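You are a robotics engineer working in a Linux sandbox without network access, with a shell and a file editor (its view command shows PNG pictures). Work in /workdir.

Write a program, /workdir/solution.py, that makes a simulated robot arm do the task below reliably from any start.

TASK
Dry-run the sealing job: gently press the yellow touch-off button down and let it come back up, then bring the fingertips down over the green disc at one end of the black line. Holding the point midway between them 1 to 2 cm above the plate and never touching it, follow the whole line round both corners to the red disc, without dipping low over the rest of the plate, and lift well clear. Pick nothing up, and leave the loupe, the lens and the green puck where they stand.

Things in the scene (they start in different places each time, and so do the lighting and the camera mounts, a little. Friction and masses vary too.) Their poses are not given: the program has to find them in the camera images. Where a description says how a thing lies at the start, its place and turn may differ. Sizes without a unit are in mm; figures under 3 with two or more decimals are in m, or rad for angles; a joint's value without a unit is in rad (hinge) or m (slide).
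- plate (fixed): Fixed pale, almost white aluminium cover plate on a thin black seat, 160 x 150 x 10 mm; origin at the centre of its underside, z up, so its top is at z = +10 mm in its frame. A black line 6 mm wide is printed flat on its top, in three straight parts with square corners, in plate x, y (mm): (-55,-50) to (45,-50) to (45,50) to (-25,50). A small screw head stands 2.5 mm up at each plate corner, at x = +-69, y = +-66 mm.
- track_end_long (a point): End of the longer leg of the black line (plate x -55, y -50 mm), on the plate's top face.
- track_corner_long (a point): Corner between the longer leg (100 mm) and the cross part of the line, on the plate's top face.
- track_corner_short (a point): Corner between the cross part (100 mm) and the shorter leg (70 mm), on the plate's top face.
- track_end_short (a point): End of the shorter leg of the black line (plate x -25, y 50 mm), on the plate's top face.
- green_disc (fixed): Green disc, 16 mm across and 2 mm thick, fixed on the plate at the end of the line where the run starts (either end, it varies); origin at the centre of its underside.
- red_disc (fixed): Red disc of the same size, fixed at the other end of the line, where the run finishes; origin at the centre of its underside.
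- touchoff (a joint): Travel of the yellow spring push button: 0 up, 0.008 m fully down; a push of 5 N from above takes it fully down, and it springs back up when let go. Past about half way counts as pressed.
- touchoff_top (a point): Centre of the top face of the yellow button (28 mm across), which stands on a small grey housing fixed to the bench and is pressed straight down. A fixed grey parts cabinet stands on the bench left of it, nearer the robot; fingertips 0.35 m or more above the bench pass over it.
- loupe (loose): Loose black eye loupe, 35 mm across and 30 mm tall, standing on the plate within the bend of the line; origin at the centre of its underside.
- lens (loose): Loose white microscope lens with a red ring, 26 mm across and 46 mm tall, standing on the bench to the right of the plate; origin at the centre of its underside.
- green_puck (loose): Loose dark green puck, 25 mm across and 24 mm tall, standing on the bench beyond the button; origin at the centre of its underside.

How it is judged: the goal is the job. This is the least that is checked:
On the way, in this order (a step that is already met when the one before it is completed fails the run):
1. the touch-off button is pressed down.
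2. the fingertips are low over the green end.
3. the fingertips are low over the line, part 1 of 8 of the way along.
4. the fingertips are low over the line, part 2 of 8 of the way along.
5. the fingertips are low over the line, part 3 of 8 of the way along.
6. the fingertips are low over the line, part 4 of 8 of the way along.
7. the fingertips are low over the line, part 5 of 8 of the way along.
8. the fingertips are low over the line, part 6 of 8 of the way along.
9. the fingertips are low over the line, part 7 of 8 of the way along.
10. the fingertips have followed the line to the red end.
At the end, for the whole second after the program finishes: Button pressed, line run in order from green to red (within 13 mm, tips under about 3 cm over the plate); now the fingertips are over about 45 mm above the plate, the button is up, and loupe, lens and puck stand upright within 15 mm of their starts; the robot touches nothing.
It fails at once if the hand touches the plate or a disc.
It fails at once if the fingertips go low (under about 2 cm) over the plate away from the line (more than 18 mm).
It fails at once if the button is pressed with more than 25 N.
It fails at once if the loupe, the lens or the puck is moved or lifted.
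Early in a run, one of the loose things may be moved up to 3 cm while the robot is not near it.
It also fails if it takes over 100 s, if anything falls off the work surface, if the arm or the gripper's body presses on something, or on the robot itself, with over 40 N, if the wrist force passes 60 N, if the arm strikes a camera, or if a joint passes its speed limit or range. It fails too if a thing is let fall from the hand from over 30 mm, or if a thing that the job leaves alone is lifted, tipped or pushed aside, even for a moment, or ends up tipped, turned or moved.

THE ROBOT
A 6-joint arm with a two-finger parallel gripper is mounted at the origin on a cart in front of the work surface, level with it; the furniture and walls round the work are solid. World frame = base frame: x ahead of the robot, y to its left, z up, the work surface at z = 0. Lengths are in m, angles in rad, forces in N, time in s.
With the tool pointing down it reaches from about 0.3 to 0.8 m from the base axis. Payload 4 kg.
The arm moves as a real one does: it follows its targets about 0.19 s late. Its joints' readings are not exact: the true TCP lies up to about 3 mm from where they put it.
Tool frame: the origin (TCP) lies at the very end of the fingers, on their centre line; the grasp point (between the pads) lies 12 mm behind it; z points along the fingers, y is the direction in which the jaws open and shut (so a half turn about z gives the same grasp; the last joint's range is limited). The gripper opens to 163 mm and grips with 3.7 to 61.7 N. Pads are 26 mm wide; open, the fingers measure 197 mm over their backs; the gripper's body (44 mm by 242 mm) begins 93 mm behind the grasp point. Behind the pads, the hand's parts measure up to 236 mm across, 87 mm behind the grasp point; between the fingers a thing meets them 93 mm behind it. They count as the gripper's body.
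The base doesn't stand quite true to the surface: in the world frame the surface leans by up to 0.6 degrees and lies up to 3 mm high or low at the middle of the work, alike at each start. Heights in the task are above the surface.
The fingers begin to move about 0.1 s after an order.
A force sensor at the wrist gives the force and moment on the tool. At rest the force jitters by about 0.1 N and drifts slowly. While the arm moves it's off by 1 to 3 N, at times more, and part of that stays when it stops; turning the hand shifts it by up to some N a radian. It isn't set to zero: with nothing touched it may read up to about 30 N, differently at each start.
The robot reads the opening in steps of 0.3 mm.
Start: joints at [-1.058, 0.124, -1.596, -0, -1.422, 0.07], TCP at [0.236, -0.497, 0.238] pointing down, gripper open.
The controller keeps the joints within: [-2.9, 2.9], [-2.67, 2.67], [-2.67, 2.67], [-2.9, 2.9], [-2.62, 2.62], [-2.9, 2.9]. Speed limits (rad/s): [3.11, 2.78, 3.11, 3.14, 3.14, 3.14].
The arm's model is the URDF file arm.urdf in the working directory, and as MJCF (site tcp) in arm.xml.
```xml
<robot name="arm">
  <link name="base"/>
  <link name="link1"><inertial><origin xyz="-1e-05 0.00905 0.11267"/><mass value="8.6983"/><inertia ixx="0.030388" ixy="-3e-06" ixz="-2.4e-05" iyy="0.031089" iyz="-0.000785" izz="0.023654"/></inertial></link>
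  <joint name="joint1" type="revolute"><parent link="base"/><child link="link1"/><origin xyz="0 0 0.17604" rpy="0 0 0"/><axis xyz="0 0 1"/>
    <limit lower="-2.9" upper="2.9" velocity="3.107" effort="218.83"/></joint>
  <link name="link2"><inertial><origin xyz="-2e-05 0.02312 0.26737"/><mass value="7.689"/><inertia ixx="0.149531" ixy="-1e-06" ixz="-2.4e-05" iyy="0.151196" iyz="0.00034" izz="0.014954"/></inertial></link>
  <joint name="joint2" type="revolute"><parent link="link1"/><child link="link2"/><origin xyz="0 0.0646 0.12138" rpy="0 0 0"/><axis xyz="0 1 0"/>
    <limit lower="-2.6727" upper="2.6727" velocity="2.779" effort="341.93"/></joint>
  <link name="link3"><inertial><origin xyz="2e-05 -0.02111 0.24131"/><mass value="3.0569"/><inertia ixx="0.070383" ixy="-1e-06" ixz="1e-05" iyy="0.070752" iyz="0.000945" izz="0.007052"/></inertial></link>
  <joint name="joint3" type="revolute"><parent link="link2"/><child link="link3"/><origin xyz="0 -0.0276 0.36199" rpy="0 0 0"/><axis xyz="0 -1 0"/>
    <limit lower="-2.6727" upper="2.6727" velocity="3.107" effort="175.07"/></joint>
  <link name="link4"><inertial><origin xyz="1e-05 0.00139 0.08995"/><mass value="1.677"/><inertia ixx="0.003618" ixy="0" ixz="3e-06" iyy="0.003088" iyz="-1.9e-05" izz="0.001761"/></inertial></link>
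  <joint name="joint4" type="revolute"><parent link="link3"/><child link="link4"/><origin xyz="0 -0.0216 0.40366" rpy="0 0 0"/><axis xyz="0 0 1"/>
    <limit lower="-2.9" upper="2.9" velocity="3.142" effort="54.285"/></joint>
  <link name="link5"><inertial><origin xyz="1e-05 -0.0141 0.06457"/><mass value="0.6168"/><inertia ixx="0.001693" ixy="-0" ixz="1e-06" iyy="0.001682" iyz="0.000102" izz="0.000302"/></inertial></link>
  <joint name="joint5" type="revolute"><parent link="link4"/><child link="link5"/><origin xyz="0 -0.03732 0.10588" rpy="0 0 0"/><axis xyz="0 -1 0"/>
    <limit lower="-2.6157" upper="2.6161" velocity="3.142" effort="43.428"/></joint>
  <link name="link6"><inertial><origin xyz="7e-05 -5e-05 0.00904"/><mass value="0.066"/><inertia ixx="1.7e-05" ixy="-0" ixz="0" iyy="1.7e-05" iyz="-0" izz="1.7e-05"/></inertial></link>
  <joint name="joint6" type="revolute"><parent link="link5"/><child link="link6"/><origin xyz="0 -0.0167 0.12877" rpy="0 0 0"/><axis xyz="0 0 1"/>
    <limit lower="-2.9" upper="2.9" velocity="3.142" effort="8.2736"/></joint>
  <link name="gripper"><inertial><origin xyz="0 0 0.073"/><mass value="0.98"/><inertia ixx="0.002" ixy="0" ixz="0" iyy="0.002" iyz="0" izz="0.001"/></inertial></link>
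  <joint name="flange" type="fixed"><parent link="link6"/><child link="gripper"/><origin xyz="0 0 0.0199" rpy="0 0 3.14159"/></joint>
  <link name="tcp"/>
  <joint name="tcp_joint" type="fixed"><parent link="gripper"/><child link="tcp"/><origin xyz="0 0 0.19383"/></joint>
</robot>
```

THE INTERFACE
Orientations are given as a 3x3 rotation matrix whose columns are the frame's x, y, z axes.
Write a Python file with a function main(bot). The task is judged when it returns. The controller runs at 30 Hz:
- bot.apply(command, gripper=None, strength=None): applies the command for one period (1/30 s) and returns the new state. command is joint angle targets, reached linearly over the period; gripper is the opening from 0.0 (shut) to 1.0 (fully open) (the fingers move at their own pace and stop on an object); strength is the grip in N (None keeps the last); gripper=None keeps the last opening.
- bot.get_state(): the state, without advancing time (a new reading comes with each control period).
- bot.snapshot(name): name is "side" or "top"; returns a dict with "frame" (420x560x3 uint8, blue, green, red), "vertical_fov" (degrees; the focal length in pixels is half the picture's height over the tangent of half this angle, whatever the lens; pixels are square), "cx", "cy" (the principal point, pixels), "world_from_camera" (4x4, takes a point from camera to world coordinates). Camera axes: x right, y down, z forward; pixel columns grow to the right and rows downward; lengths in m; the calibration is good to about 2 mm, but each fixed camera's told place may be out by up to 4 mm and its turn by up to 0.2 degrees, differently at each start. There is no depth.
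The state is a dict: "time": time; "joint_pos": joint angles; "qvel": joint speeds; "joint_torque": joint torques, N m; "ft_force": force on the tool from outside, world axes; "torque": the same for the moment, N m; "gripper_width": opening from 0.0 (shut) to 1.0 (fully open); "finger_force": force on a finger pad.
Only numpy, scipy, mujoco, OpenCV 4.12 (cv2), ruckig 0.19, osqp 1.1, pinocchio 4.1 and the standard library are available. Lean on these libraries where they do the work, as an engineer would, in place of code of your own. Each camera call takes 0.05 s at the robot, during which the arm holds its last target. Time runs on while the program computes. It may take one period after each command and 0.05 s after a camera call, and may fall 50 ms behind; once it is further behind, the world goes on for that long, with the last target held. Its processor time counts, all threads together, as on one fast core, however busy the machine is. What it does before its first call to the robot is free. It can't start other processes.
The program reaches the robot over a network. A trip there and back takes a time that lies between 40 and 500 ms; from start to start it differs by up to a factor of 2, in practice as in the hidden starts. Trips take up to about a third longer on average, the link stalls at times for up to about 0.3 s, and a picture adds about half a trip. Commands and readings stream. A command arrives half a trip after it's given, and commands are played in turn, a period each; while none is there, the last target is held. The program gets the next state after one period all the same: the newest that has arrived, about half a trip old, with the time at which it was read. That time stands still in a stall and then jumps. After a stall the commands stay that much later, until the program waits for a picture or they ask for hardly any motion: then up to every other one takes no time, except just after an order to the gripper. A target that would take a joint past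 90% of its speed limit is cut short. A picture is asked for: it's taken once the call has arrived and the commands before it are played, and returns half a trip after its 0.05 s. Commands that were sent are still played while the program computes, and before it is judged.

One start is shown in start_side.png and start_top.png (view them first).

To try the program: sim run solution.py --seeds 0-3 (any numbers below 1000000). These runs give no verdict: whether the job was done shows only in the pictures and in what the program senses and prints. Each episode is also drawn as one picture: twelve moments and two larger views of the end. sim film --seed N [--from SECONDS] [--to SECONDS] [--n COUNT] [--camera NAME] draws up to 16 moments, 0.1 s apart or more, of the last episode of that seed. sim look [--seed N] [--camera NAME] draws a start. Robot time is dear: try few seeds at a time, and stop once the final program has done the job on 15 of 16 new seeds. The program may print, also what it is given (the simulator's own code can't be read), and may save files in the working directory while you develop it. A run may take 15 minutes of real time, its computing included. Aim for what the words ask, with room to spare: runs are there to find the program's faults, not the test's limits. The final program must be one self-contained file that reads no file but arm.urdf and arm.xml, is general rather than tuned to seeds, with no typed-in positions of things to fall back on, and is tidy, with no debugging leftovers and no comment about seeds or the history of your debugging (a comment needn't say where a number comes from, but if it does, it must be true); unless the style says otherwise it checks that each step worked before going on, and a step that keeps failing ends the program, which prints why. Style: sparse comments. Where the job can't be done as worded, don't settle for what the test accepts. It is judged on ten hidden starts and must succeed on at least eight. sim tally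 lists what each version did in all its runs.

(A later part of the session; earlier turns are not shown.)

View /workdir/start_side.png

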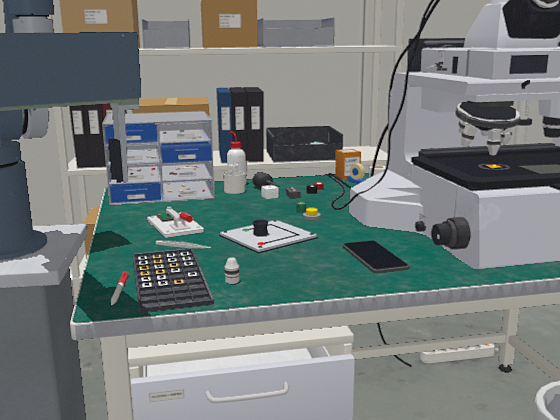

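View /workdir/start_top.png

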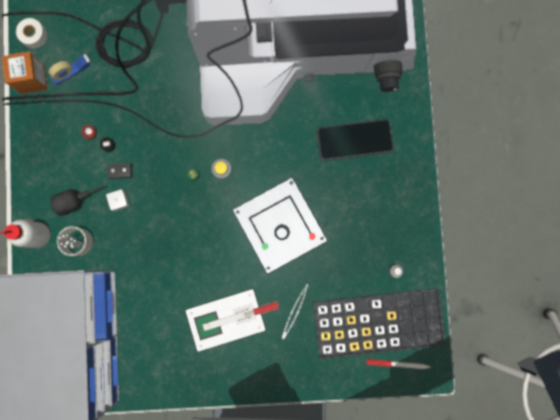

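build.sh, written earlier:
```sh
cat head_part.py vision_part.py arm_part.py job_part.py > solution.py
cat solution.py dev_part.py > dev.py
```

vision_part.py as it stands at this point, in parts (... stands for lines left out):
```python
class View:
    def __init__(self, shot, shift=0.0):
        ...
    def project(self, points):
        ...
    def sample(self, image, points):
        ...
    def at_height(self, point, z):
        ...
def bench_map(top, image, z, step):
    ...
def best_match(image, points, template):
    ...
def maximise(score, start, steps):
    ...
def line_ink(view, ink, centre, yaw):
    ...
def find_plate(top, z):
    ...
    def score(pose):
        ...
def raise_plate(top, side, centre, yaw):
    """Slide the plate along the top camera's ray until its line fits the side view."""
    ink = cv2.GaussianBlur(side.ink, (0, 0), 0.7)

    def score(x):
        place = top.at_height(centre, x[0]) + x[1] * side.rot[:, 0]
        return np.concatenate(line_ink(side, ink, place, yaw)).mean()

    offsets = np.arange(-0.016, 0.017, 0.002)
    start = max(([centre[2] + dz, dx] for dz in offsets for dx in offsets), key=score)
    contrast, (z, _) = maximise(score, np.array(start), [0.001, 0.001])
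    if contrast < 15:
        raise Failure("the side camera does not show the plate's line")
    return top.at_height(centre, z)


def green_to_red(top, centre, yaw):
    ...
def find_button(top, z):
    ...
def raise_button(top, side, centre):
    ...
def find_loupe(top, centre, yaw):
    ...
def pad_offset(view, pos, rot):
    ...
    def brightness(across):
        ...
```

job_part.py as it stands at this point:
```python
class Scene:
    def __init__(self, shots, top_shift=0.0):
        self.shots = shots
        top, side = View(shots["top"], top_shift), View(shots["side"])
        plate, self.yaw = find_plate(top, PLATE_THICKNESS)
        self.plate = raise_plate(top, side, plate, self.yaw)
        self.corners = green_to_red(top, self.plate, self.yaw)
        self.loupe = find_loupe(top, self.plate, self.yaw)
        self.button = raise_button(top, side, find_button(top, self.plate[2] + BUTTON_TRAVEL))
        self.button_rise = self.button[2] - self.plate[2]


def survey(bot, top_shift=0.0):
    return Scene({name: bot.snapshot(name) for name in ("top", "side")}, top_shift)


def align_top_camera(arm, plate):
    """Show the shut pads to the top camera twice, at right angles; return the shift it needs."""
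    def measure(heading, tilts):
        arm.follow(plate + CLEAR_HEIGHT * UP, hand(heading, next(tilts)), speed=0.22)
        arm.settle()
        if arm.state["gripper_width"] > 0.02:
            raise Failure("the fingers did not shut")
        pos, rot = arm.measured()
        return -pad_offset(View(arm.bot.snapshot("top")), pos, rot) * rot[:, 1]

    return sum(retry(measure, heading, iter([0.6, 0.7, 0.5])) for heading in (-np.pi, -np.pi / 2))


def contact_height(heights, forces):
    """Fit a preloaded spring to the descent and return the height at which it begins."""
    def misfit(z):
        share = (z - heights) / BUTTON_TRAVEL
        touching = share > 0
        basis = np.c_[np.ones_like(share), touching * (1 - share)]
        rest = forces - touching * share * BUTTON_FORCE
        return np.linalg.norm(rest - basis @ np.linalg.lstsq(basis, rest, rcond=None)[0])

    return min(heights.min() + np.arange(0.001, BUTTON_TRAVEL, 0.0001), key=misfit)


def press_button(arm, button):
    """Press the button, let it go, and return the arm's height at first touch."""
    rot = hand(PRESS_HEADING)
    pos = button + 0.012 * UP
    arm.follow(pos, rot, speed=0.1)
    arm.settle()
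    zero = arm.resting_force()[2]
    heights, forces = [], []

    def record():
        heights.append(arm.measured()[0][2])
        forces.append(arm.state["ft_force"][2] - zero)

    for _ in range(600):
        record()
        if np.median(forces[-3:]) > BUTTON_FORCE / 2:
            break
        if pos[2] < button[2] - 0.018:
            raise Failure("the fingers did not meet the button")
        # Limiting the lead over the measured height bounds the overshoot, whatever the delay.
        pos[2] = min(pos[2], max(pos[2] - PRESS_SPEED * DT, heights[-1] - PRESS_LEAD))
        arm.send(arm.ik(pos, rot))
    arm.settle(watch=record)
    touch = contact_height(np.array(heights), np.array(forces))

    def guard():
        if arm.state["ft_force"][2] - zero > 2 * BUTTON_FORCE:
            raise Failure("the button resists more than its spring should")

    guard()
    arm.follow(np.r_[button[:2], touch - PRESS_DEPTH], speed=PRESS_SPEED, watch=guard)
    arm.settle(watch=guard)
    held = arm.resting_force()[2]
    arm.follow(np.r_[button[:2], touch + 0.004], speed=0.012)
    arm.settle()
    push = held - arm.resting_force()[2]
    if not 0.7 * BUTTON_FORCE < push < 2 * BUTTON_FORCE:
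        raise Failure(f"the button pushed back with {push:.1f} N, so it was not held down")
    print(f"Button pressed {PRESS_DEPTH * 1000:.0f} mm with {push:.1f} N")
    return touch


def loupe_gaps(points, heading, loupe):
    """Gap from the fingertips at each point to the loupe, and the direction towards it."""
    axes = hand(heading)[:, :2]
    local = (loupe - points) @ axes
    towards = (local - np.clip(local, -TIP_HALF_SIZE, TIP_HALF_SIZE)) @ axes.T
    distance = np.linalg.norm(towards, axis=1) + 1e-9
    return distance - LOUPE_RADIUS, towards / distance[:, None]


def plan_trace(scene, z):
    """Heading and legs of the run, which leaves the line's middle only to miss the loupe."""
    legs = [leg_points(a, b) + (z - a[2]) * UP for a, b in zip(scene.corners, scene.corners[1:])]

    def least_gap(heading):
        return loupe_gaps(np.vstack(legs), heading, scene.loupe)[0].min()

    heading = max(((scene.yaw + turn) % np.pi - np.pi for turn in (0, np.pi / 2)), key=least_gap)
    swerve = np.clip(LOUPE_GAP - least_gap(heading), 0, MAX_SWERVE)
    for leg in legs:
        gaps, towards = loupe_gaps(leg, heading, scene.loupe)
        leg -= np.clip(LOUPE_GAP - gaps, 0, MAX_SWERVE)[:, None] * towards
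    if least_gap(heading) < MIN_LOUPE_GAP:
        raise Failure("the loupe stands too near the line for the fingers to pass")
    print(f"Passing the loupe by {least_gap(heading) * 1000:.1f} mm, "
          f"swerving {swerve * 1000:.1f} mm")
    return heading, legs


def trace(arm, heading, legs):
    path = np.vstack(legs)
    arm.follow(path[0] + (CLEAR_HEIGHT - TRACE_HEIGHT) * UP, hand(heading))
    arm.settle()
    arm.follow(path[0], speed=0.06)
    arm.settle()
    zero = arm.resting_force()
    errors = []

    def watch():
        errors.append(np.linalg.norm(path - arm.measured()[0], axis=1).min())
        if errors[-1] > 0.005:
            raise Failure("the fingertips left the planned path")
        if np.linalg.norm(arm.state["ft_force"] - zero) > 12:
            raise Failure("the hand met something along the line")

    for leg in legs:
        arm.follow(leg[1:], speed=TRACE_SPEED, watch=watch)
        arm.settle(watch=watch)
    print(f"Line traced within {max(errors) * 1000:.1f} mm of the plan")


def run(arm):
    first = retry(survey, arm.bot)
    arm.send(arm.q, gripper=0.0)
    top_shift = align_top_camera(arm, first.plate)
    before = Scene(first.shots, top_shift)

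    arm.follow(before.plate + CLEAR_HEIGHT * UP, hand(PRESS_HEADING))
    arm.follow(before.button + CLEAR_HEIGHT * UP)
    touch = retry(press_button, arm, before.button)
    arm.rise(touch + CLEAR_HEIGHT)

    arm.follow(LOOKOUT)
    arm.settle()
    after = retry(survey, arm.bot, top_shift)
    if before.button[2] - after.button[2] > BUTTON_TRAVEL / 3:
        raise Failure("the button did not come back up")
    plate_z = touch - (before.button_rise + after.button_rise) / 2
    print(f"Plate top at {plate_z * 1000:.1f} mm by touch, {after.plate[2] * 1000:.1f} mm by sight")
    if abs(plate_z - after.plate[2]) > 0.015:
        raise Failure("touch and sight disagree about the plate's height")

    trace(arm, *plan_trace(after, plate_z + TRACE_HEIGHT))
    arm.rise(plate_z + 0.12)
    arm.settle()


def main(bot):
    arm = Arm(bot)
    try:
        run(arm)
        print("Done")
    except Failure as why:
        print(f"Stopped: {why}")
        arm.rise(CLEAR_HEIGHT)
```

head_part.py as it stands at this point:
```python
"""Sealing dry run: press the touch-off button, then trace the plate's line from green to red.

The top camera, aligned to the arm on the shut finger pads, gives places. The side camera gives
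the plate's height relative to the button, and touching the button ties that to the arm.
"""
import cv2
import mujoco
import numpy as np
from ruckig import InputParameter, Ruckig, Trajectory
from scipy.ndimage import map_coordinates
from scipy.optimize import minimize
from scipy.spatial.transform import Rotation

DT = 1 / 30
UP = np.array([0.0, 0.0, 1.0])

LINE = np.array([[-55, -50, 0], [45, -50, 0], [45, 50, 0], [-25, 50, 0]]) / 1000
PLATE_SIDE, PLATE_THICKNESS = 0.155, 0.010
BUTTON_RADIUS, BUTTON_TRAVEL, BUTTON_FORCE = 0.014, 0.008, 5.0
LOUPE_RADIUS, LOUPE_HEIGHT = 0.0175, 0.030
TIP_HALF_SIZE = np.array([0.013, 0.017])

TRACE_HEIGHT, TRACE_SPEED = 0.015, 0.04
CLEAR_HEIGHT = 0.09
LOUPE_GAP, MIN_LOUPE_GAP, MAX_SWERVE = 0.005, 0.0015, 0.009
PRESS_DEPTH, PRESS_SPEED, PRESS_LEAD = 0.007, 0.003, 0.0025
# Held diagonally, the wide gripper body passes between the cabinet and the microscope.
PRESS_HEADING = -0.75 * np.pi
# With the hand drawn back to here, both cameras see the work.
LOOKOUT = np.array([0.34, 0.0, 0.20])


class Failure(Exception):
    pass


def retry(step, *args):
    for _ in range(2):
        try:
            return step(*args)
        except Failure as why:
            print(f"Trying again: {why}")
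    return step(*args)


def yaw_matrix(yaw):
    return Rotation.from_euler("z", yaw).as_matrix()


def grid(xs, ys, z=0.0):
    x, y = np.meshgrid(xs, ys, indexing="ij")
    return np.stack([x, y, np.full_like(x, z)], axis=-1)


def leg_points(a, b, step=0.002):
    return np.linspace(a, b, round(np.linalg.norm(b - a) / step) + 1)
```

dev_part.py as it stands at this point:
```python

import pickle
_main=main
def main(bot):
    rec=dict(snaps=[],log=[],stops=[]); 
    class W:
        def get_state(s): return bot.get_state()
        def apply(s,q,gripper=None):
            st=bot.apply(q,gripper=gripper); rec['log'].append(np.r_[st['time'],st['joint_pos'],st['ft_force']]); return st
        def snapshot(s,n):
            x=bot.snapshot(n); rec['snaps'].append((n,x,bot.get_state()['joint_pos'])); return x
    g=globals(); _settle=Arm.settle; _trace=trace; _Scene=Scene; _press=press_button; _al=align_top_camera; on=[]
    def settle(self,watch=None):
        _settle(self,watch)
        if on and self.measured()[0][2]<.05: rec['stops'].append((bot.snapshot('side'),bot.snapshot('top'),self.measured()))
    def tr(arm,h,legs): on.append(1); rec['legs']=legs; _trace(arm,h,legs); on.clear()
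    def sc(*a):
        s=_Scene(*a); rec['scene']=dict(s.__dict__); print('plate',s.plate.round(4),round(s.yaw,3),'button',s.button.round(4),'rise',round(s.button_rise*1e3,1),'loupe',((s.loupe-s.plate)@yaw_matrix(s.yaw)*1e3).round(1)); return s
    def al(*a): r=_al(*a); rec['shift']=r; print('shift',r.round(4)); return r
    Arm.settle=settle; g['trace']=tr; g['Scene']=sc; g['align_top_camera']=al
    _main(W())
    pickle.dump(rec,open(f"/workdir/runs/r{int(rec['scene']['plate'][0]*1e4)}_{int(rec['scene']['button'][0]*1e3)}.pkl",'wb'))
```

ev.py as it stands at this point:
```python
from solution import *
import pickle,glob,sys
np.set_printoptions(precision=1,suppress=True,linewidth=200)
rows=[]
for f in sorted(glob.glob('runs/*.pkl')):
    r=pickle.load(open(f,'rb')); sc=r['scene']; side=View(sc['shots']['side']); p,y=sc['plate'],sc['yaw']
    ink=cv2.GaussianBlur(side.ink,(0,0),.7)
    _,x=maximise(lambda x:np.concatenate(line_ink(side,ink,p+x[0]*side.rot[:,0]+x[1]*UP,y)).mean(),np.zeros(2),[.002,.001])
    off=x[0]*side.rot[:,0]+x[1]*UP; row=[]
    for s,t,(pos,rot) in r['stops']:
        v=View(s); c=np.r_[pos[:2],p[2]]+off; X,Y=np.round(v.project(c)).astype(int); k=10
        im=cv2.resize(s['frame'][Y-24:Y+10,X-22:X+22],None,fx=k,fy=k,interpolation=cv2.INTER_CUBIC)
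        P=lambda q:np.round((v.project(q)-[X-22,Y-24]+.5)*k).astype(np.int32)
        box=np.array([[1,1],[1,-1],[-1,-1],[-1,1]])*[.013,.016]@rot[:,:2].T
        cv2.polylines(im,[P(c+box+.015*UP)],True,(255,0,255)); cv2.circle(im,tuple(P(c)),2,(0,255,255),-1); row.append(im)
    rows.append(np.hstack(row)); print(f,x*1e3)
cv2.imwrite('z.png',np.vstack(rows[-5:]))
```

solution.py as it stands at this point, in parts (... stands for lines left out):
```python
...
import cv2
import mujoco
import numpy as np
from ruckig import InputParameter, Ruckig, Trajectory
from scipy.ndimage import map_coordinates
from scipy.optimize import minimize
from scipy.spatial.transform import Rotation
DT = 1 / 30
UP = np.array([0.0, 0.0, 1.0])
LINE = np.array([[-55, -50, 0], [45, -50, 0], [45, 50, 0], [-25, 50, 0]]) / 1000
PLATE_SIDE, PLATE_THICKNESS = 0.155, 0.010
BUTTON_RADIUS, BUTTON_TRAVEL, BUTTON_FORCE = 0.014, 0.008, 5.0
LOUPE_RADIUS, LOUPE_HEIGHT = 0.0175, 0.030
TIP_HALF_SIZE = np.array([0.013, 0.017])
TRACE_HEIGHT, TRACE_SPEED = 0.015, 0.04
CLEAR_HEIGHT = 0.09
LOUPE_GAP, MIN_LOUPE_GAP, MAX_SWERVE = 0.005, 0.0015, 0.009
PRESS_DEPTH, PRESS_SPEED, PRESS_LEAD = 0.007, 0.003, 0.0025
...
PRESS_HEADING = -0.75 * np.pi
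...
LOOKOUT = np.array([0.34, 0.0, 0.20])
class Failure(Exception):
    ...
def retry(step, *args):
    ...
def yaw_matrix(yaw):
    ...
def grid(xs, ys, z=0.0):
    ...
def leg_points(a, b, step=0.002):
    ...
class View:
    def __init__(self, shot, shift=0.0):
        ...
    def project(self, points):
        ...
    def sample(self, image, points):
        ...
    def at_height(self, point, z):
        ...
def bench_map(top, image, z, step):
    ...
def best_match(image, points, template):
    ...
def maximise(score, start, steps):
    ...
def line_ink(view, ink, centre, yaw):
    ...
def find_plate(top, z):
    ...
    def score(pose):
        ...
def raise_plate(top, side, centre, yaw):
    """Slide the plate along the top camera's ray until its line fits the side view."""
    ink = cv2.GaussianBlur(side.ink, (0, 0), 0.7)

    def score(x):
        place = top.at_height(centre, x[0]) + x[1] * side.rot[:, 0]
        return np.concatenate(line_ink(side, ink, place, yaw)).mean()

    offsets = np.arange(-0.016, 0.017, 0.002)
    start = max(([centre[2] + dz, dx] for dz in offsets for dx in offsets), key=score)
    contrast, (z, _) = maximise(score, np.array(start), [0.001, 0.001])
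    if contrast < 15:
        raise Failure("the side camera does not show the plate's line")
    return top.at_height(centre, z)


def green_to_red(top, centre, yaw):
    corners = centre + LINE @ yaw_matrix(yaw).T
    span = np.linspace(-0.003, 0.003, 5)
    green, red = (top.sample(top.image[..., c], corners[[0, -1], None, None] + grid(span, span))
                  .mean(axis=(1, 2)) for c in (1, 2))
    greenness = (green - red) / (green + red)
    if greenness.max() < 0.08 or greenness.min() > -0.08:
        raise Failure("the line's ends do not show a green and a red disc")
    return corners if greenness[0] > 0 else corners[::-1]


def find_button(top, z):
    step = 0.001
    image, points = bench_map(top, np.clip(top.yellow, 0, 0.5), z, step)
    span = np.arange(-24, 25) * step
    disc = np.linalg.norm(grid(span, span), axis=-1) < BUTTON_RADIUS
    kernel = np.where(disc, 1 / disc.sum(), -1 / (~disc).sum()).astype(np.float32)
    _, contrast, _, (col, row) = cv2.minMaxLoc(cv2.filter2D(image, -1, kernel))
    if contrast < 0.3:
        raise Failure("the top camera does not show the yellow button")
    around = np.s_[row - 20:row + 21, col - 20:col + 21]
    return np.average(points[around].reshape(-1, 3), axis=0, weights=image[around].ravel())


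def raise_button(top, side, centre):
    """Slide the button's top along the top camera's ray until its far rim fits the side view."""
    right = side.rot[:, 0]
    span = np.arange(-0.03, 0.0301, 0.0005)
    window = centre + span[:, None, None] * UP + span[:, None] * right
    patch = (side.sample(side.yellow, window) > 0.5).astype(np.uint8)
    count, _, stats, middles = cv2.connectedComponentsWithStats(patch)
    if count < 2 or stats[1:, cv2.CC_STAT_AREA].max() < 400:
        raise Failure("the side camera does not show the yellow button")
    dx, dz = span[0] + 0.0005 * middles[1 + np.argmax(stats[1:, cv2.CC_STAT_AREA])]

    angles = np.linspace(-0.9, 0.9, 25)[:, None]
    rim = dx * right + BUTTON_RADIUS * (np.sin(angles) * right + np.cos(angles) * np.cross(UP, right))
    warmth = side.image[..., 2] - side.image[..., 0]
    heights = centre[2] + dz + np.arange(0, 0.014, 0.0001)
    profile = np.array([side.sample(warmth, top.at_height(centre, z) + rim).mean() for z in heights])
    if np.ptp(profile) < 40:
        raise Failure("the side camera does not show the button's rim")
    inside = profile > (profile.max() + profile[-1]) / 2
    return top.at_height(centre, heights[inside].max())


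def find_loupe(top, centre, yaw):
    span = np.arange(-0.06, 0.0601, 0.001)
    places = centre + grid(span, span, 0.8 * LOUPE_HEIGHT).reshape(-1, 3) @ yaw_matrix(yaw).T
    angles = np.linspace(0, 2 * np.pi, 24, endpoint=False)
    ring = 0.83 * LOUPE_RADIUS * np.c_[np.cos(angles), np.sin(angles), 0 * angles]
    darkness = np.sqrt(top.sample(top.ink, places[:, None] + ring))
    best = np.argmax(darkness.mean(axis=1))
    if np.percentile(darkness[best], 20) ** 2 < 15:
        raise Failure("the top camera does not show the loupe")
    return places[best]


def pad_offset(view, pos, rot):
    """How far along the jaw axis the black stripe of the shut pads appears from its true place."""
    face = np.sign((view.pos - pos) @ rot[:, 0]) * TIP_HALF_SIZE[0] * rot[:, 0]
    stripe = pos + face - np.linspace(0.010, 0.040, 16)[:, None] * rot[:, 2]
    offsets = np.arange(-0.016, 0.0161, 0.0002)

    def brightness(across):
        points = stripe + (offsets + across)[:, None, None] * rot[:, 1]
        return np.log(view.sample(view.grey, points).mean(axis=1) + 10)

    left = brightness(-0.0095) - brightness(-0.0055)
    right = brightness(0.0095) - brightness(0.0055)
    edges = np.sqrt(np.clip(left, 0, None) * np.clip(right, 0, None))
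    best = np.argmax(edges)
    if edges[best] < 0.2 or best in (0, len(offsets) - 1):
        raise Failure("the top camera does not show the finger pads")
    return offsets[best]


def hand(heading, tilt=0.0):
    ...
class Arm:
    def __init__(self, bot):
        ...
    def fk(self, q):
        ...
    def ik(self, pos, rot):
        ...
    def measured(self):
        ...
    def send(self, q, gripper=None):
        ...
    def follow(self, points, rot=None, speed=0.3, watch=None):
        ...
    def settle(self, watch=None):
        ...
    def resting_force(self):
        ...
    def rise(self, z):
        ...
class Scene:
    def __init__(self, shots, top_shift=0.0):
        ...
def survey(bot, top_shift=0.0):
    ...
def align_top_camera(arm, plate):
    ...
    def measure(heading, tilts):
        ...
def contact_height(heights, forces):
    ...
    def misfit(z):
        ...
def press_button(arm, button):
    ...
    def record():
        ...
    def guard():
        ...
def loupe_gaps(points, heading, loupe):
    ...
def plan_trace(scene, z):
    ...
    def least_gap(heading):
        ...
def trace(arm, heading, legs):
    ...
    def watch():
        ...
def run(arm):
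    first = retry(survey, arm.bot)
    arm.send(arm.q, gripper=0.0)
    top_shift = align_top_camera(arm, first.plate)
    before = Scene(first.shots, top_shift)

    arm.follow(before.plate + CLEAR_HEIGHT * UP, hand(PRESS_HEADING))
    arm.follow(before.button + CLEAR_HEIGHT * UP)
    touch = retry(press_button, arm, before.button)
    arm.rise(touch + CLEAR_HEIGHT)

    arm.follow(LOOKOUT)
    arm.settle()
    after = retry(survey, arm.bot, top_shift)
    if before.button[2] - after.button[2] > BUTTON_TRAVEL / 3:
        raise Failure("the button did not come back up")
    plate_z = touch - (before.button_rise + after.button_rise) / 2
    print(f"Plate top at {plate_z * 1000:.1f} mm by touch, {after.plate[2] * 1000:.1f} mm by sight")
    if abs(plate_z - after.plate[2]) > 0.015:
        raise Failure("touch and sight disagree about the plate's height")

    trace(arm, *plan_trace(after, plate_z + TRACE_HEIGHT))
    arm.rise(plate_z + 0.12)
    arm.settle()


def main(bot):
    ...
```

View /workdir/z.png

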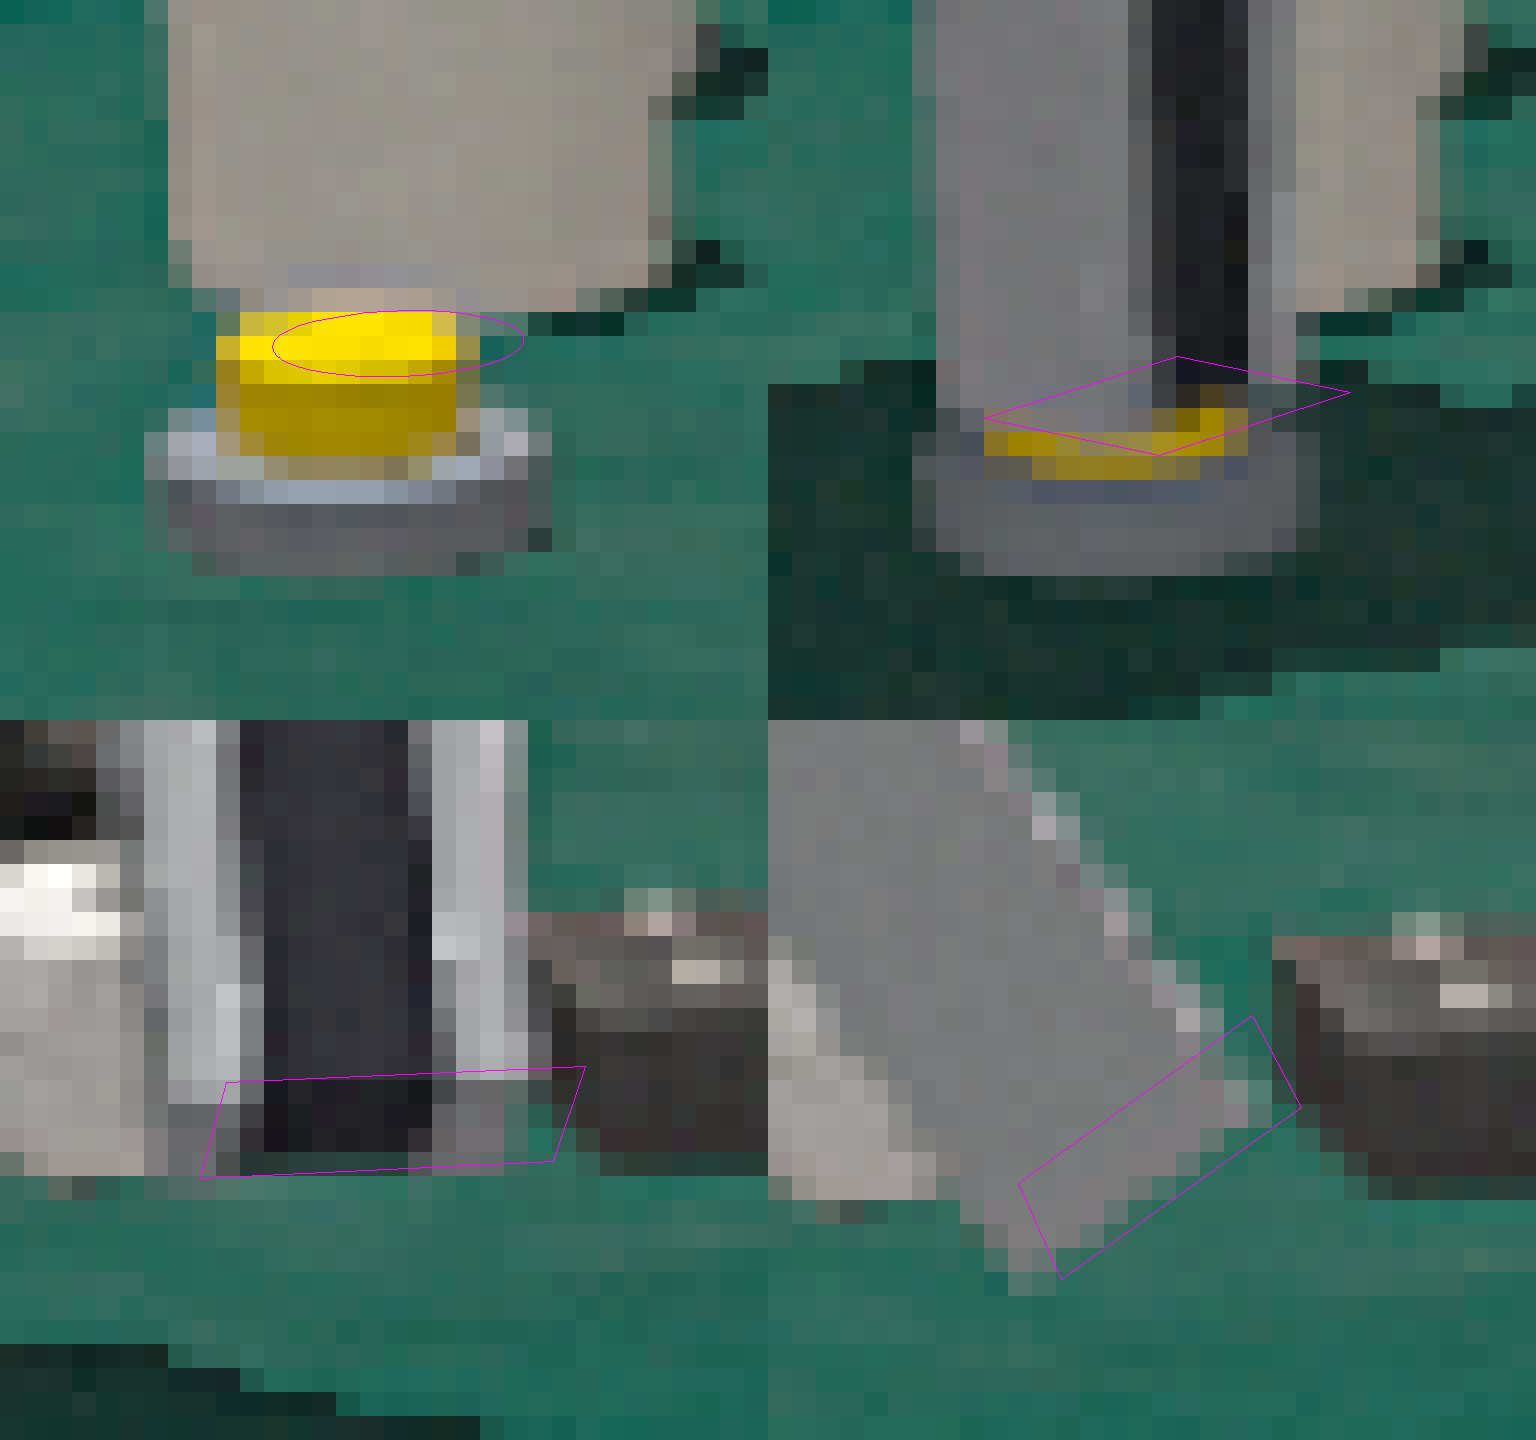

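```bash
cd /workdir; python3 - <<'E'
s=open('vision_part.py').read()
s=s.replace('''    """Slide the plate along the top camera's ray until its line fits the side view."""''','''    """Slide the plate along the top camera's ray until its line fits the side view.

    Also returns the sideways shift that makes the side camera agree with the top one.
    """''')
s=s.replace("contrast, (z, _) =","contrast, (z, dx) =").replace("    return top.at_height(centre, z)\n\n\ndef green","    return top.at_height(centre, z), -dx * side.rot[:, 0]\n\n\ndef green")
s+='''def tip_offset(side, background, pos, rot):
    """How far above pos the fingers' end appears, given a background with the hand higher up."""
    right = side.rot[:, 0]
    towards = np.cross(right, UP)
    span = np.linspace(-1, 1, 41)
    end = grid(span, span)[..., :2].reshape(-1, 2) * TIP_HALF_SIZE @ rot[:, :2].T
    strips = [end[np.abs(end @ right - u) < 0.0005] for u in np.linspace(-0.011, 0.011, 23)]
    near_edge = pos + np.array([strip[np.argmax(strip @ towards)] for strip in strips])
    offsets = np.arange(-0.008, 0.0121, 0.0002)
    points = near_edge + offsets[:, None, None] * UP
    seen, behind = (np.stack([view.sample(plane, points) for plane in cv2.split(view.image)], -1)
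                    for view in (side, background))
    finger = seen[offsets > 0.009].mean(axis=0)
    unlike_finger = np.linalg.norm(seen - finger, axis=-1) - np.linalg.norm(seen - behind, axis=-1)
    fit = np.cumsum(unlike_finger.mean(axis=1))
    best = np.argmax(fit)
    if min(fit[best], fit[best] - fit[-1]) < 150 or abs(offsets[best]) > 0.007:
        raise Failure("the side camera does not show the fingertips where expected")
    return offsets[best]


'''
open('vision_part.py','w').write(s)

s=open('job_part.py').read()
s=s.replace("self.plate = raise_plate(","self.plate, self.side_shift = raise_plate(").replace("        self.button_rise = self.button[2] - self.plate[2]\n","")
s=s.replace("def plan_trace(scene, z):","def plan_trace(scene):").replace("Heading and legs of the run, which leaves the line's middle only to miss the loupe.","Heading and legs (at z = 0) of the run, which swerves only to miss the loupe.")
s=s.replace("leg_points(a, b) + (z - a[2]) * UP for","leg_points(a, b) - a[2] * UP for")
s=s.replace('''def trace(arm, heading, legs):
    path = np.vstack(legs)
    arm.follow(path[0] + (CLEAR_HEIGHT - TRACE_HEIGHT) * UP, hand(heading))
    arm.settle()
''','''def refine_plate_height(arm, scene, start, plate_z):
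    """Hover over the start and compare the fingertips with the plate in the side view."""
    shift = scene.side_shift + (plate_z - scene.plate[2]) * UP

    def look(height):
        arm.follow(start + (plate_z + height) * UP, speed=0.08)
        arm.settle()
        return View(arm.bot.snapshot("side"), shift)

    def measure(heights):
        height = next(heights)
        background = look(height + 0.022)
        return tip_offset(look(height), background, *arm.measured())

    return plate_z - retry(measure, iter([0.040, 0.047, 0.055]))


def trace(arm, legs):
    path = np.vstack(legs)
''')
a=s.index("    plate_z = touch"); b=s.index("    arm.rise(plate_z + 0.12)")
s=s[:a]+'''    touched_z = touch - (after.button[2] - after.plate[2])
    if abs(touched_z - after.plate[2]) > 0.015:
        raise Failure("touch and sight disagree about the button's height")

    heading, legs = plan_trace(after)
    start = legs[0][0]
    arm.follow(start + (touched_z + CLEAR_HEIGHT) * UP, hand(heading))
    plate_z = refine_plate_height(arm, after, start, touched_z)
    print(f"Plate top at {plate_z * 1000:.1f} mm ({touched_z * 1000:.1f} mm going by the button)")
    trace(arm, [leg + (plate_z + TRACE_HEIGHT) * UP for leg in legs])
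'''+s[b:]
open('job_part.py','w').write(s)
s=open('head_part.py').read()
s=s.replace('''The top camera, aligned to the arm on the shut finger pads, gives places. The side camera gives
the plate's height relative to the button, and touching the button ties that to the arm.''','''The top camera, aligned to the arm on the shut finger pads, gives places. The side camera gives
heights; it is tied to the arm by touching the button, then by seeing the fingertips over the plate.''')
open('head_part.py','w').write(s)
s=open('dev_part.py').read()
s=s.replace("def tr(arm,h,legs)","def tr(arm,legs)").replace("_trace(arm,h,legs)","_trace(arm,legs)").replace("round(s.button_rise*1e3,1)","round((s.button-s.plate)[2]*1e3,1)")
open('dev_part.py','w').write(s)
E
sh build.sh; cat > t4.py <<'E'
from solution import *
import pickle,glob
for f in sorted(glob.glob('runs/*.pkl')):
    r=pickle.load(open(f,'rb')); sc=Scene(r['scene']['shots'],r['shift']); o=[]
    for s,t,(pos,rot) in r['stops']:
        pz=pos[2]-.015; sh=sc.side_shift+(pz-sc.plate[2])*UP
        try: o.append(round((pz-tip_offset(View(s,sh),View(sc.shots['side'],sh),pos,rot))*1e3,1))
        except Failure: o.append(None)
    print(f,round(pz*1e3,1),o)
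E
python3 t4.py; rm -r runs/*; sim run dev.py --seeds 90-90; sim run dev.py --seeds 83-83;  sim run dev.py --seeds 37-37; sim run dev.py --seeds 75-75; python3 ev.py
```

View /workdir/z.png

```text
runs/r5732_514.pkl 13.8 [None, None, np.float64(14.0), None]
runs/r5791_518.pkl 15.6 [None, None, None, np.float64(13.0)]
runs/r5820_645.pkl 15.8 [np.float64(12.7), np.float64(12.4), None, np.float64(12.0)]
runs/r6353_463.pkl 13.7 [None, None, np.float64(12.7), None]
seed 90: ran (55.37 s, 0.66 s of it while the program computed)
  peaks (forces smoothed over 0.04 s; joint_speed as a share of its limit): {'wrist_N': 4.82, 'joint_speed': 0.47}
  printed:
    plate [ 0.5841 -0.0773  0.0094] 6.183 button [0.6475 0.194  0.0201] rise 10.7 loupe [-14.   0.  24.]
    shift [-0.002   0.0026 -0.    ]
    plate [ 0.5821 -0.0747  0.0086] 6.183 button [0.6456 0.1967 0.0194] rise 10.8 loupe [-14.   0.  24.]
    Button pressed 7 mm with 4.6 N
    plate [ 0.5821 -0.0747  0.0086] 6.185 button [0.6456 0.1967 0.0194] rise 10.8 loupe [-14.   0.  24.]
    Passing the loupe by 19.5 mm, swerving 0.0 mm
    Plate top at 12.8 mm (15.8 mm going by the button)
    Line traced within 2.0 mm of the plan
    Done
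seed 90 drawn, picture: /workdir/pics/film_9_90.png
1 run
seed 83: ran (56.23 s, 0.74 s of it while the program computed)
  peaks (forces smoothed over 0.04 s; joint_speed as a share of its limit): {'wrist_N': 5.68, 'joint_speed': 0.47}
  printed:
    plate [ 0.5979 -0.2578  0.013 ] 6.057 button [0.6362 0.2706 0.0246] rise 11.5 loupe [-18.   4.  24.]
    shift [-0.0036 -0.002   0.    ]
    plate [ 0.5942 -0.2596  0.014 ] 6.057 button [0.6326 0.2685 0.0252] rise 11.3 loupe [-18.   4.  24.]
    Button pressed 7 mm with 4.4 N
    plate [ 0.5942 -0.2596  0.014 ] 6.057 button [0.6326 0.2685 0.0252] rise 11.3 loupe [-18.   4.  24.]
    Passing the loupe by 15.5 mm, swerving 0.0 mm
    Plate top at 12.4 mm (15.2 mm going by the button)
    Line traced within 2.1 mm of the plan
    Done
seed 83 drawn, picture: /workdir/pics/film_10_83.png
1 run
seed 37: ran (54.36 s, 0.72 s of it while the program computed)
  peaks (forces smoothed over 0.04 s; joint_speed as a share of its limit): {'wrist_N': 4.96, 'joint_speed': 0.33}
  printed:
    plate [0.6571 0.0563 0.0096] 0.241 button [0.6201 0.24   0.0216] rise 12.1 loupe [-17.  -4.  24.]
    shift [-0.0008 -0.0026 -0.    ]
    plate [0.6562 0.0536 0.0104] 0.241 button [0.6192 0.2373 0.0222] rise 11.8 loupe [-17.  -4.  24.]
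    Button pressed 7 mm with 4.1 N
    plate [0.6562 0.0536 0.0104] 0.242 button [0.6192 0.2373 0.0223] rise 11.9 loupe [-17.  -4.  24.]
    Passing the loupe by 15.5 mm, swerving 0.0 mm
    Plate top at 12.2 mm (14.8 mm going by the button)
    Line traced within 2.1 mm of the plan
    Done
seed 37 drawn, picture: /workdir/pics/film_11_37.png
1 run
seed 75: ran (53.17 s, 0.73 s of it while the program computed)
  peaks (forces smoothed over 0.04 s; joint_speed as a share of its limit): {'wrist_N': 5.06, 'joint_speed': 0.48}
  printed:
    plate [ 0.586  -0.1937  0.0119] 0.225 button [0.6968 0.14   0.0238] rise 11.9 loupe [-15.  -3.  24.]
    shift [ 0.0036 -0.0028  0.    ]
    plate [ 0.5896 -0.1964  0.0127] 0.225 button [0.7003 0.1371 0.0243] rise 11.7 loupe [-15.  -3.  24.]
    Button pressed 7 mm with 4.4 N
    plate [ 0.5896 -0.1964  0.0126] 0.225 button [0.7003 0.1371 0.0244] rise 11.7 loupe [-15.  -3.  24.]
    Passing the loupe by 16.5 mm, swerving 0.0 mm
    Plate top at 13.6 mm (15.0 mm going by the button)
    Line traced within 2.1 mm of the plan
    Done
seed 75 drawn, picture: /workdir/pics/film_12_75.png
1 run
runs/r5820_645.pkl [-2.7  0. ]
runs/r5895_700.pkl [2.5 0. ]
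runs/r5942_632.pkl [-5.8  0. ]
runs/r6561_619.pkl [-2.8  0. ]
```

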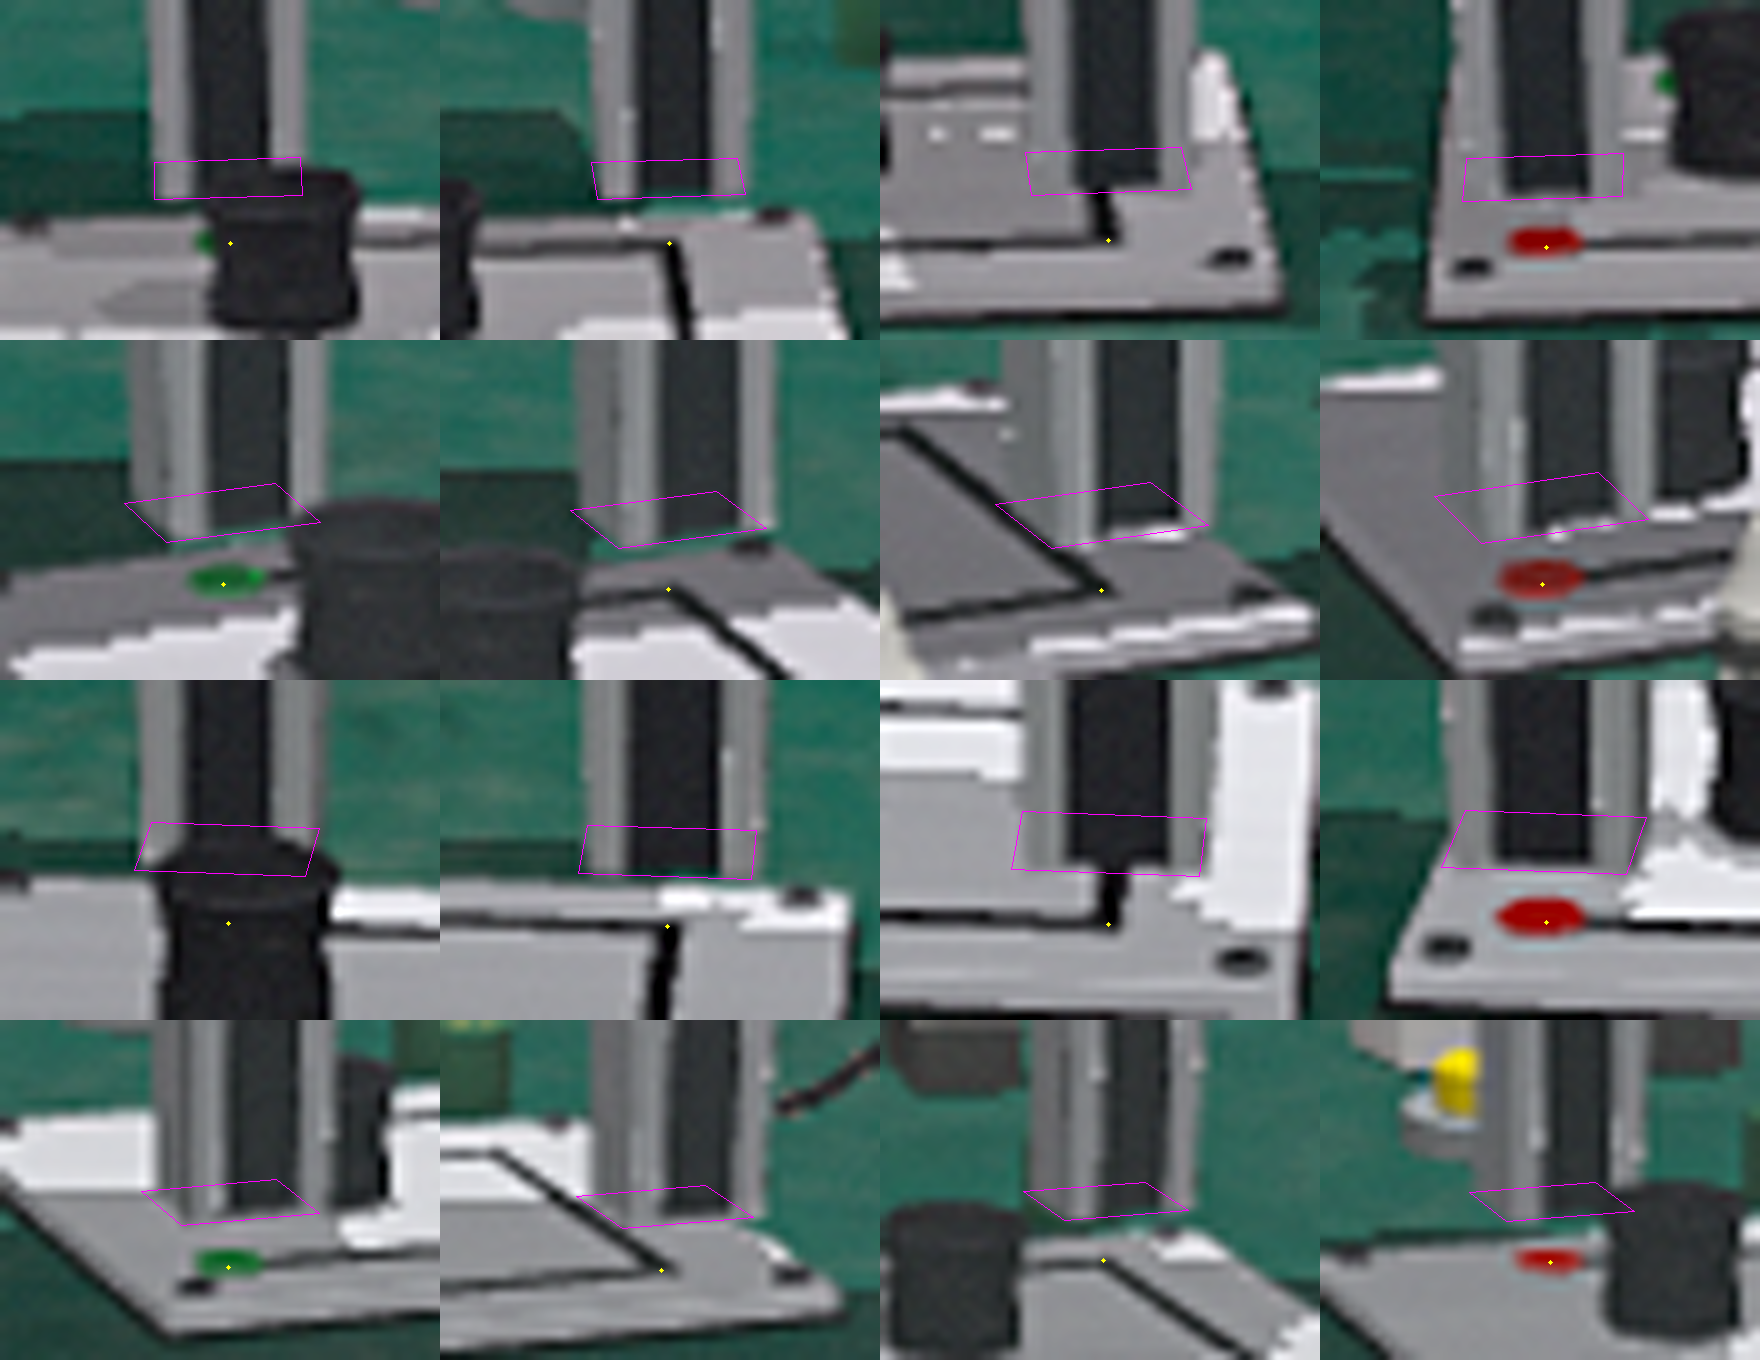

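```bash
cd /workdir; sed -i 's#> BUTTON_TRAVEL / 3#> BUTTON_TRAVEL / 2#' job_part.py; sh build.sh
python3 - <<'E'
import pickle,glob,numpy as np,types,io,contextlib
s=open('solution.py').read()
s=s.replace("    if min(fit[best]","    print(' tip',round(fit[best]),round(fit[best]-fit[-1]),round(offsets[best]*1e3,1),end='')\n    if min(fit[best]")
s=s.replace("    if edges[best] <","    print(' pad',round(edges[best],2),end='')\n    if edges[best] <")
s=s.replace("    if contrast < 15","    print(' side',round(contrast),end='')\n    if contrast < 15").replace("    if contrast < 0.3","    print(' btn',round(contrast,2),end='')\n    if contrast < 0.3")
s=s.replace("    if np.percentile(dark","    print(' loupe',round(np.percentile(darkness[best], 20) ** 2),end='')\n    if np.percentile(dark").replace("    if np.ptp(profile)","    print(' rim',round(np.ptp(profile)),stats[1:,4].max(),end='')\n    if np.ptp(profile)")
s=s.replace("    if greenness.max()","    print(' g',greenness.round(2),end='')\n    if greenness.max()")
g={}; exec(s,g); S=types.SimpleNamespace(**g)
for f in sorted(glob.glob('runs/*.pkl')):
    r=pickle.load(open(f,'rb')); sc=S.Scene(r['scene']['shots'],r['shift']); a=S.Arm(types.SimpleNamespace(get_state=lambda:dict(joint_pos=np.zeros(6))))
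    sn=r['snaps']
    for i in(2,3): S.pad_offset(S.View(sn[i][1]),*a.fk(sn[i][2]))
    sh=sc.side_shift+(.015-sc.plate[2])*S.UP
    S.tip_offset(S.View(sn[-1][1],sh),S.View(sn[-2][1],sh),*a.fk(sn[-1][2])); print()
o=io.StringIO()
with contextlib.redirect_stdout(o):
    for k,c in pickle.load(open('looks.pkl','rb')).items():
        v=S.View(c); p,y=S.find_plate(v,.012); S.green_to_red(v,p,y); S.find_loupe(v,p,y); S.find_button(v,.02); print()
import re; A=np.abs([[float(x) for x in re.findall(r'-?\d+\.?\d*',l)] for l in o.getvalue().splitlines()]); print('min over looks',A.min(0))
for d in [(0,10),(0,16),(0,20),(0,24),(30,0),(21,-18),(0,30)]:
    sc.loupe=sc.plate+S.yaw_matrix(sc.yaw)@np.r_[-17+d[0],d[1],24]/1e3
    try: h,l=S.plan_trace(sc); print(d,np.linalg.norm(np.diff(np.vstack(l),axis=0),axis=1).max())
    except S.Failure as e: print(d,e)
E
sed -n '/^class Scene/,$p' solution.py; awk 'length>100' solution.py
```

```text
 side 86 g [-0.42  0.29] loupe 65 btn 0.44 rim 301 1713 pad 0.45 pad 0.51 tip 3335 3166 2.4
 side 92 g [-0.43  0.31] loupe 149 btn 0.44 rim 303 1628 pad 0.54 pad 0.56 tip 2970 3126 1.6
 side 130 g [-0.41  0.32] loupe 120 btn 0.45 rim 272 1546 pad 0.25 pad 0.48 tip 3986 3131 2.8
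 side 76 g [ 0.37 -0.45] loupe 131 btn 0.44 rim 252 1529 pad 0.6 pad 0.73 tip 6376 1875 3.0
min over looks [ 0.18  0.21 42.    0.43]
Passing the loupe by 9.5 mm, swerving 0.0 mm
(0, 10) 0.00200000000000008
Passing the loupe by 5.0 mm, swerving 1.5 mm
(0, 16) 0.0021212773911886075
Passing the loupe by 5.0 mm, swerving 5.5 mm
(0, 20) 0.0026066583822342585
Passing the loupe by 4.5 mm, swerving 9.0 mm
(0, 24) 0.0033397014296347362
Passing the loupe by 5.0 mm, swerving 3.5 mm
(30, 0) 0.002339368233792141
Passing the loupe by 5.0 mm, swerving 3.5 mm
(21, -18) 0.0023586496842646822
(0, 30) the loupe stands too near the line for the fingers to pass
class Scene:
    def __init__(self, shots, top_shift=0.0):
        self.shots = shots
        top, side = View(shots["top"], top_shift), View(shots["side"])
        plate, self.yaw = find_plate(top, PLATE_THICKNESS)
        self.plate, self.side_shift = raise_plate(top, side, plate, self.yaw)
        self.corners = green_to_red(top, self.plate, self.yaw)
        self.loupe = find_loupe(top, self.plate, self.yaw)
        self.button = raise_button(top, side, find_button(top, self.plate[2] + BUTTON_TRAVEL))


def survey(bot, top_shift=0.0):
    return Scene({name: bot.snapshot(name) for name in ("top", "side")}, top_shift)


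def align_top_camera(arm, plate):
    """Show the shut pads to the top camera twice, at right angles; return the shift it needs."""
    def measure(heading, tilts):
        arm.follow(plate + CLEAR_HEIGHT * UP, hand(heading, next(tilts)), speed=0.22)
        arm.settle()
        if arm.state["gripper_width"] > 0.02:
            raise Failure("the fingers did not shut")
        pos, rot = arm.measured()
        return -pad_offset(View(arm.bot.snapshot("top")), pos, rot) * rot[:, 1]

    return sum(retry(measure, heading, iter([0.6, 0.7, 0.5])) for heading in (-np.pi, -np.pi / 2))


def contact_height(heights, forces):
    """Fit a preloaded spring to the descent and return the height at which it begins."""
    def misfit(z):
        share = (z - heights) / BUTTON_TRAVEL
        touching = share > 0
        basis = np.c_[np.ones_like(share), touching * (1 - share)]
        rest = forces - touching * share * BUTTON_FORCE
        return np.linalg.norm(rest - basis @ np.linalg.lstsq(basis, rest, rcond=None)[0])

    return min(heights.min() + np.arange(0.001, BUTTON_TRAVEL, 0.0001), key=misfit)


def press_button(arm, button):
    """Press the button, let it go, and return the arm's height at first touch."""
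    rot = hand(PRESS_HEADING)
    pos = button + 0.012 * UP
    arm.follow(pos, rot, speed=0.1)
    arm.settle()
    zero = arm.resting_force()[2]
    heights, forces = [], []

    def record():
        heights.append(arm.measured()[0][2])
        forces.append(arm.state["ft_force"][2] - zero)

    for _ in range(600):
        record()
        if np.median(forces[-3:]) > BUTTON_FORCE / 2:
            break
        if pos[2] < button[2] - 0.018:
            raise Failure("the fingers did not meet the button")
        # Limiting the lead over the measured height bounds the overshoot, whatever the delay.
        pos[2] = min(pos[2], max(pos[2] - PRESS_SPEED * DT, heights[-1] - PRESS_LEAD))
        arm.send(arm.ik(pos, rot))
    arm.settle(watch=record)
    touch = contact_height(np.array(heights), np.array(forces))

    def guard():
        if arm.state["ft_force"][2] - zero > 2 * BUTTON_FORCE:
            raise Failure("the button resists more than its spring should")

    guard()
    arm.follow(np.r_[button[:2], touch - PRESS_DEPTH], speed=PRESS_SPEED, watch=guard)
    arm.settle(watch=guard)
    held = arm.resting_force()[2]
    arm.follow(np.r_[button[:2], touch + 0.004], speed=0.012)
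    arm.settle()
    push = held - arm.resting_force()[2]
    if not 0.7 * BUTTON_FORCE < push < 2 * BUTTON_FORCE:
        raise Failure(f"the button pushed back with {push:.1f} N, so it was not held down")
    print(f"Button pressed {PRESS_DEPTH * 1000:.0f} mm with {push:.1f} N")
    return touch


def loupe_gaps(points, heading, loupe):
    """Gap from the fingertips at each point to the loupe, and the direction towards it."""
    axes = hand(heading)[:, :2]
    local = (loupe - points) @ axes
    towards = (local - np.clip(local, -TIP_HALF_SIZE, TIP_HALF_SIZE)) @ axes.T
    distance = np.linalg.norm(towards, axis=1) + 1e-9
    return distance - LOUPE_RADIUS, towards / distance[:, None]


def plan_trace(scene):
    """Heading and legs (at z = 0) of the run, which swerves only to miss the loupe."""
    legs = [leg_points(a, b) - a[2] * UP for a, b in zip(scene.corners, scene.corners[1:])]

    def least_gap(heading):
        return loupe_gaps(np.vstack(legs), heading, scene.loupe)[0].min()

    heading = max(((scene.yaw + turn) % np.pi - np.pi for turn in (0, np.pi / 2)), key=least_gap)
    swerve = np.clip(LOUPE_GAP - least_gap(heading), 0, MAX_SWERVE)
    for leg in legs:
        gaps, towards = loupe_gaps(leg, heading, scene.loupe)
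        leg -= np.clip(LOUPE_GAP - gaps, 0, MAX_SWERVE)[:, None] * towards
    if least_gap(heading) < MIN_LOUPE_GAP:
        raise Failure("the loupe stands too near the line for the fingers to pass")
    print(f"Passing the loupe by {least_gap(heading) * 1000:.1f} mm, "
          f"swerving {swerve * 1000:.1f} mm")
    return heading, legs


def refine_plate_height(arm, scene, start, plate_z):
    """Hover over the start and compare the fingertips with the plate in the side view."""
    shift = scene.side_shift + (plate_z - scene.plate[2]) * UP

    def look(height):
        arm.follow(start + (plate_z + height) * UP, speed=0.08)
        arm.settle()
        return View(arm.bot.snapshot("side"), shift)

    def measure(heights):
        height = next(heights)
        background = look(height + 0.022)
        return tip_offset(look(height), background, *arm.measured())

    return plate_z - retry(measure, iter([0.040, 0.047, 0.055]))


def trace(arm, legs):
    path = np.vstack(legs)
    arm.follow(path[0], speed=0.06)
    arm.settle()
    zero = arm.resting_force()
    errors = []

    def watch():
        errors.append(np.linalg.norm(path - arm.measured()[0], axis=1).min())
        if errors[-1] > 0.005:
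            raise Failure("the fingertips left the planned path")
        if np.linalg.norm(arm.state["ft_force"] - zero) > 12:
            raise Failure("the hand met something along the line")

    for leg in legs:
        arm.follow(leg[1:], speed=TRACE_SPEED, watch=watch)
        arm.settle(watch=watch)
    print(f"Line traced within {max(errors) * 1000:.1f} mm of the plan")


def run(arm):
    first = retry(survey, arm.bot)
    arm.send(arm.q, gripper=0.0)
    top_shift = align_top_camera(arm, first.plate)
    before = Scene(first.shots, top_shift)

    arm.follow(before.plate + CLEAR_HEIGHT * UP, hand(PRESS_HEADING))
    arm.follow(before.button + CLEAR_HEIGHT * UP)
    touch = retry(press_button, arm, before.button)
    arm.rise(touch + CLEAR_HEIGHT)

    arm.follow(LOOKOUT)
    arm.settle()
    after = retry(survey, arm.bot, top_shift)
    if before.button[2] - after.button[2] > BUTTON_TRAVEL / 2:
        raise Failure("the button did not come back up")
    touched_z = touch - (after.button[2] - after.plate[2])
    if abs(touched_z - after.plate[2]) > 0.015:
        raise Failure("touch and sight disagree about the button's height")

    heading, legs = plan_trace(after)
    start = legs[0][0]
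    arm.follow(start + (touched_z + CLEAR_HEIGHT) * UP, hand(heading))
    plate_z = refine_plate_height(arm, after, start, touched_z)
    print(f"Plate top at {plate_z * 1000:.1f} mm ({touched_z * 1000:.1f} mm going by the button)")
    trace(arm, [leg + (plate_z + TRACE_HEIGHT) * UP for leg in legs])
    arm.rise(plate_z + 0.12)
    arm.settle()


def main(bot):
    arm = Arm(bot)
    try:
        run(arm)
        print("Done")
    except Failure as why:
        print(f"Stopped: {why}")
        arm.rise(CLEAR_HEIGHT)
    rim = dx * right + BUTTON_RADIUS * (np.sin(angles) * right + np.cos(angles) * np.cross(UP, right))
    profile = np.array([side.sample(warmth, top.at_height(centre, z) + rim).mean() for z in heights])
```

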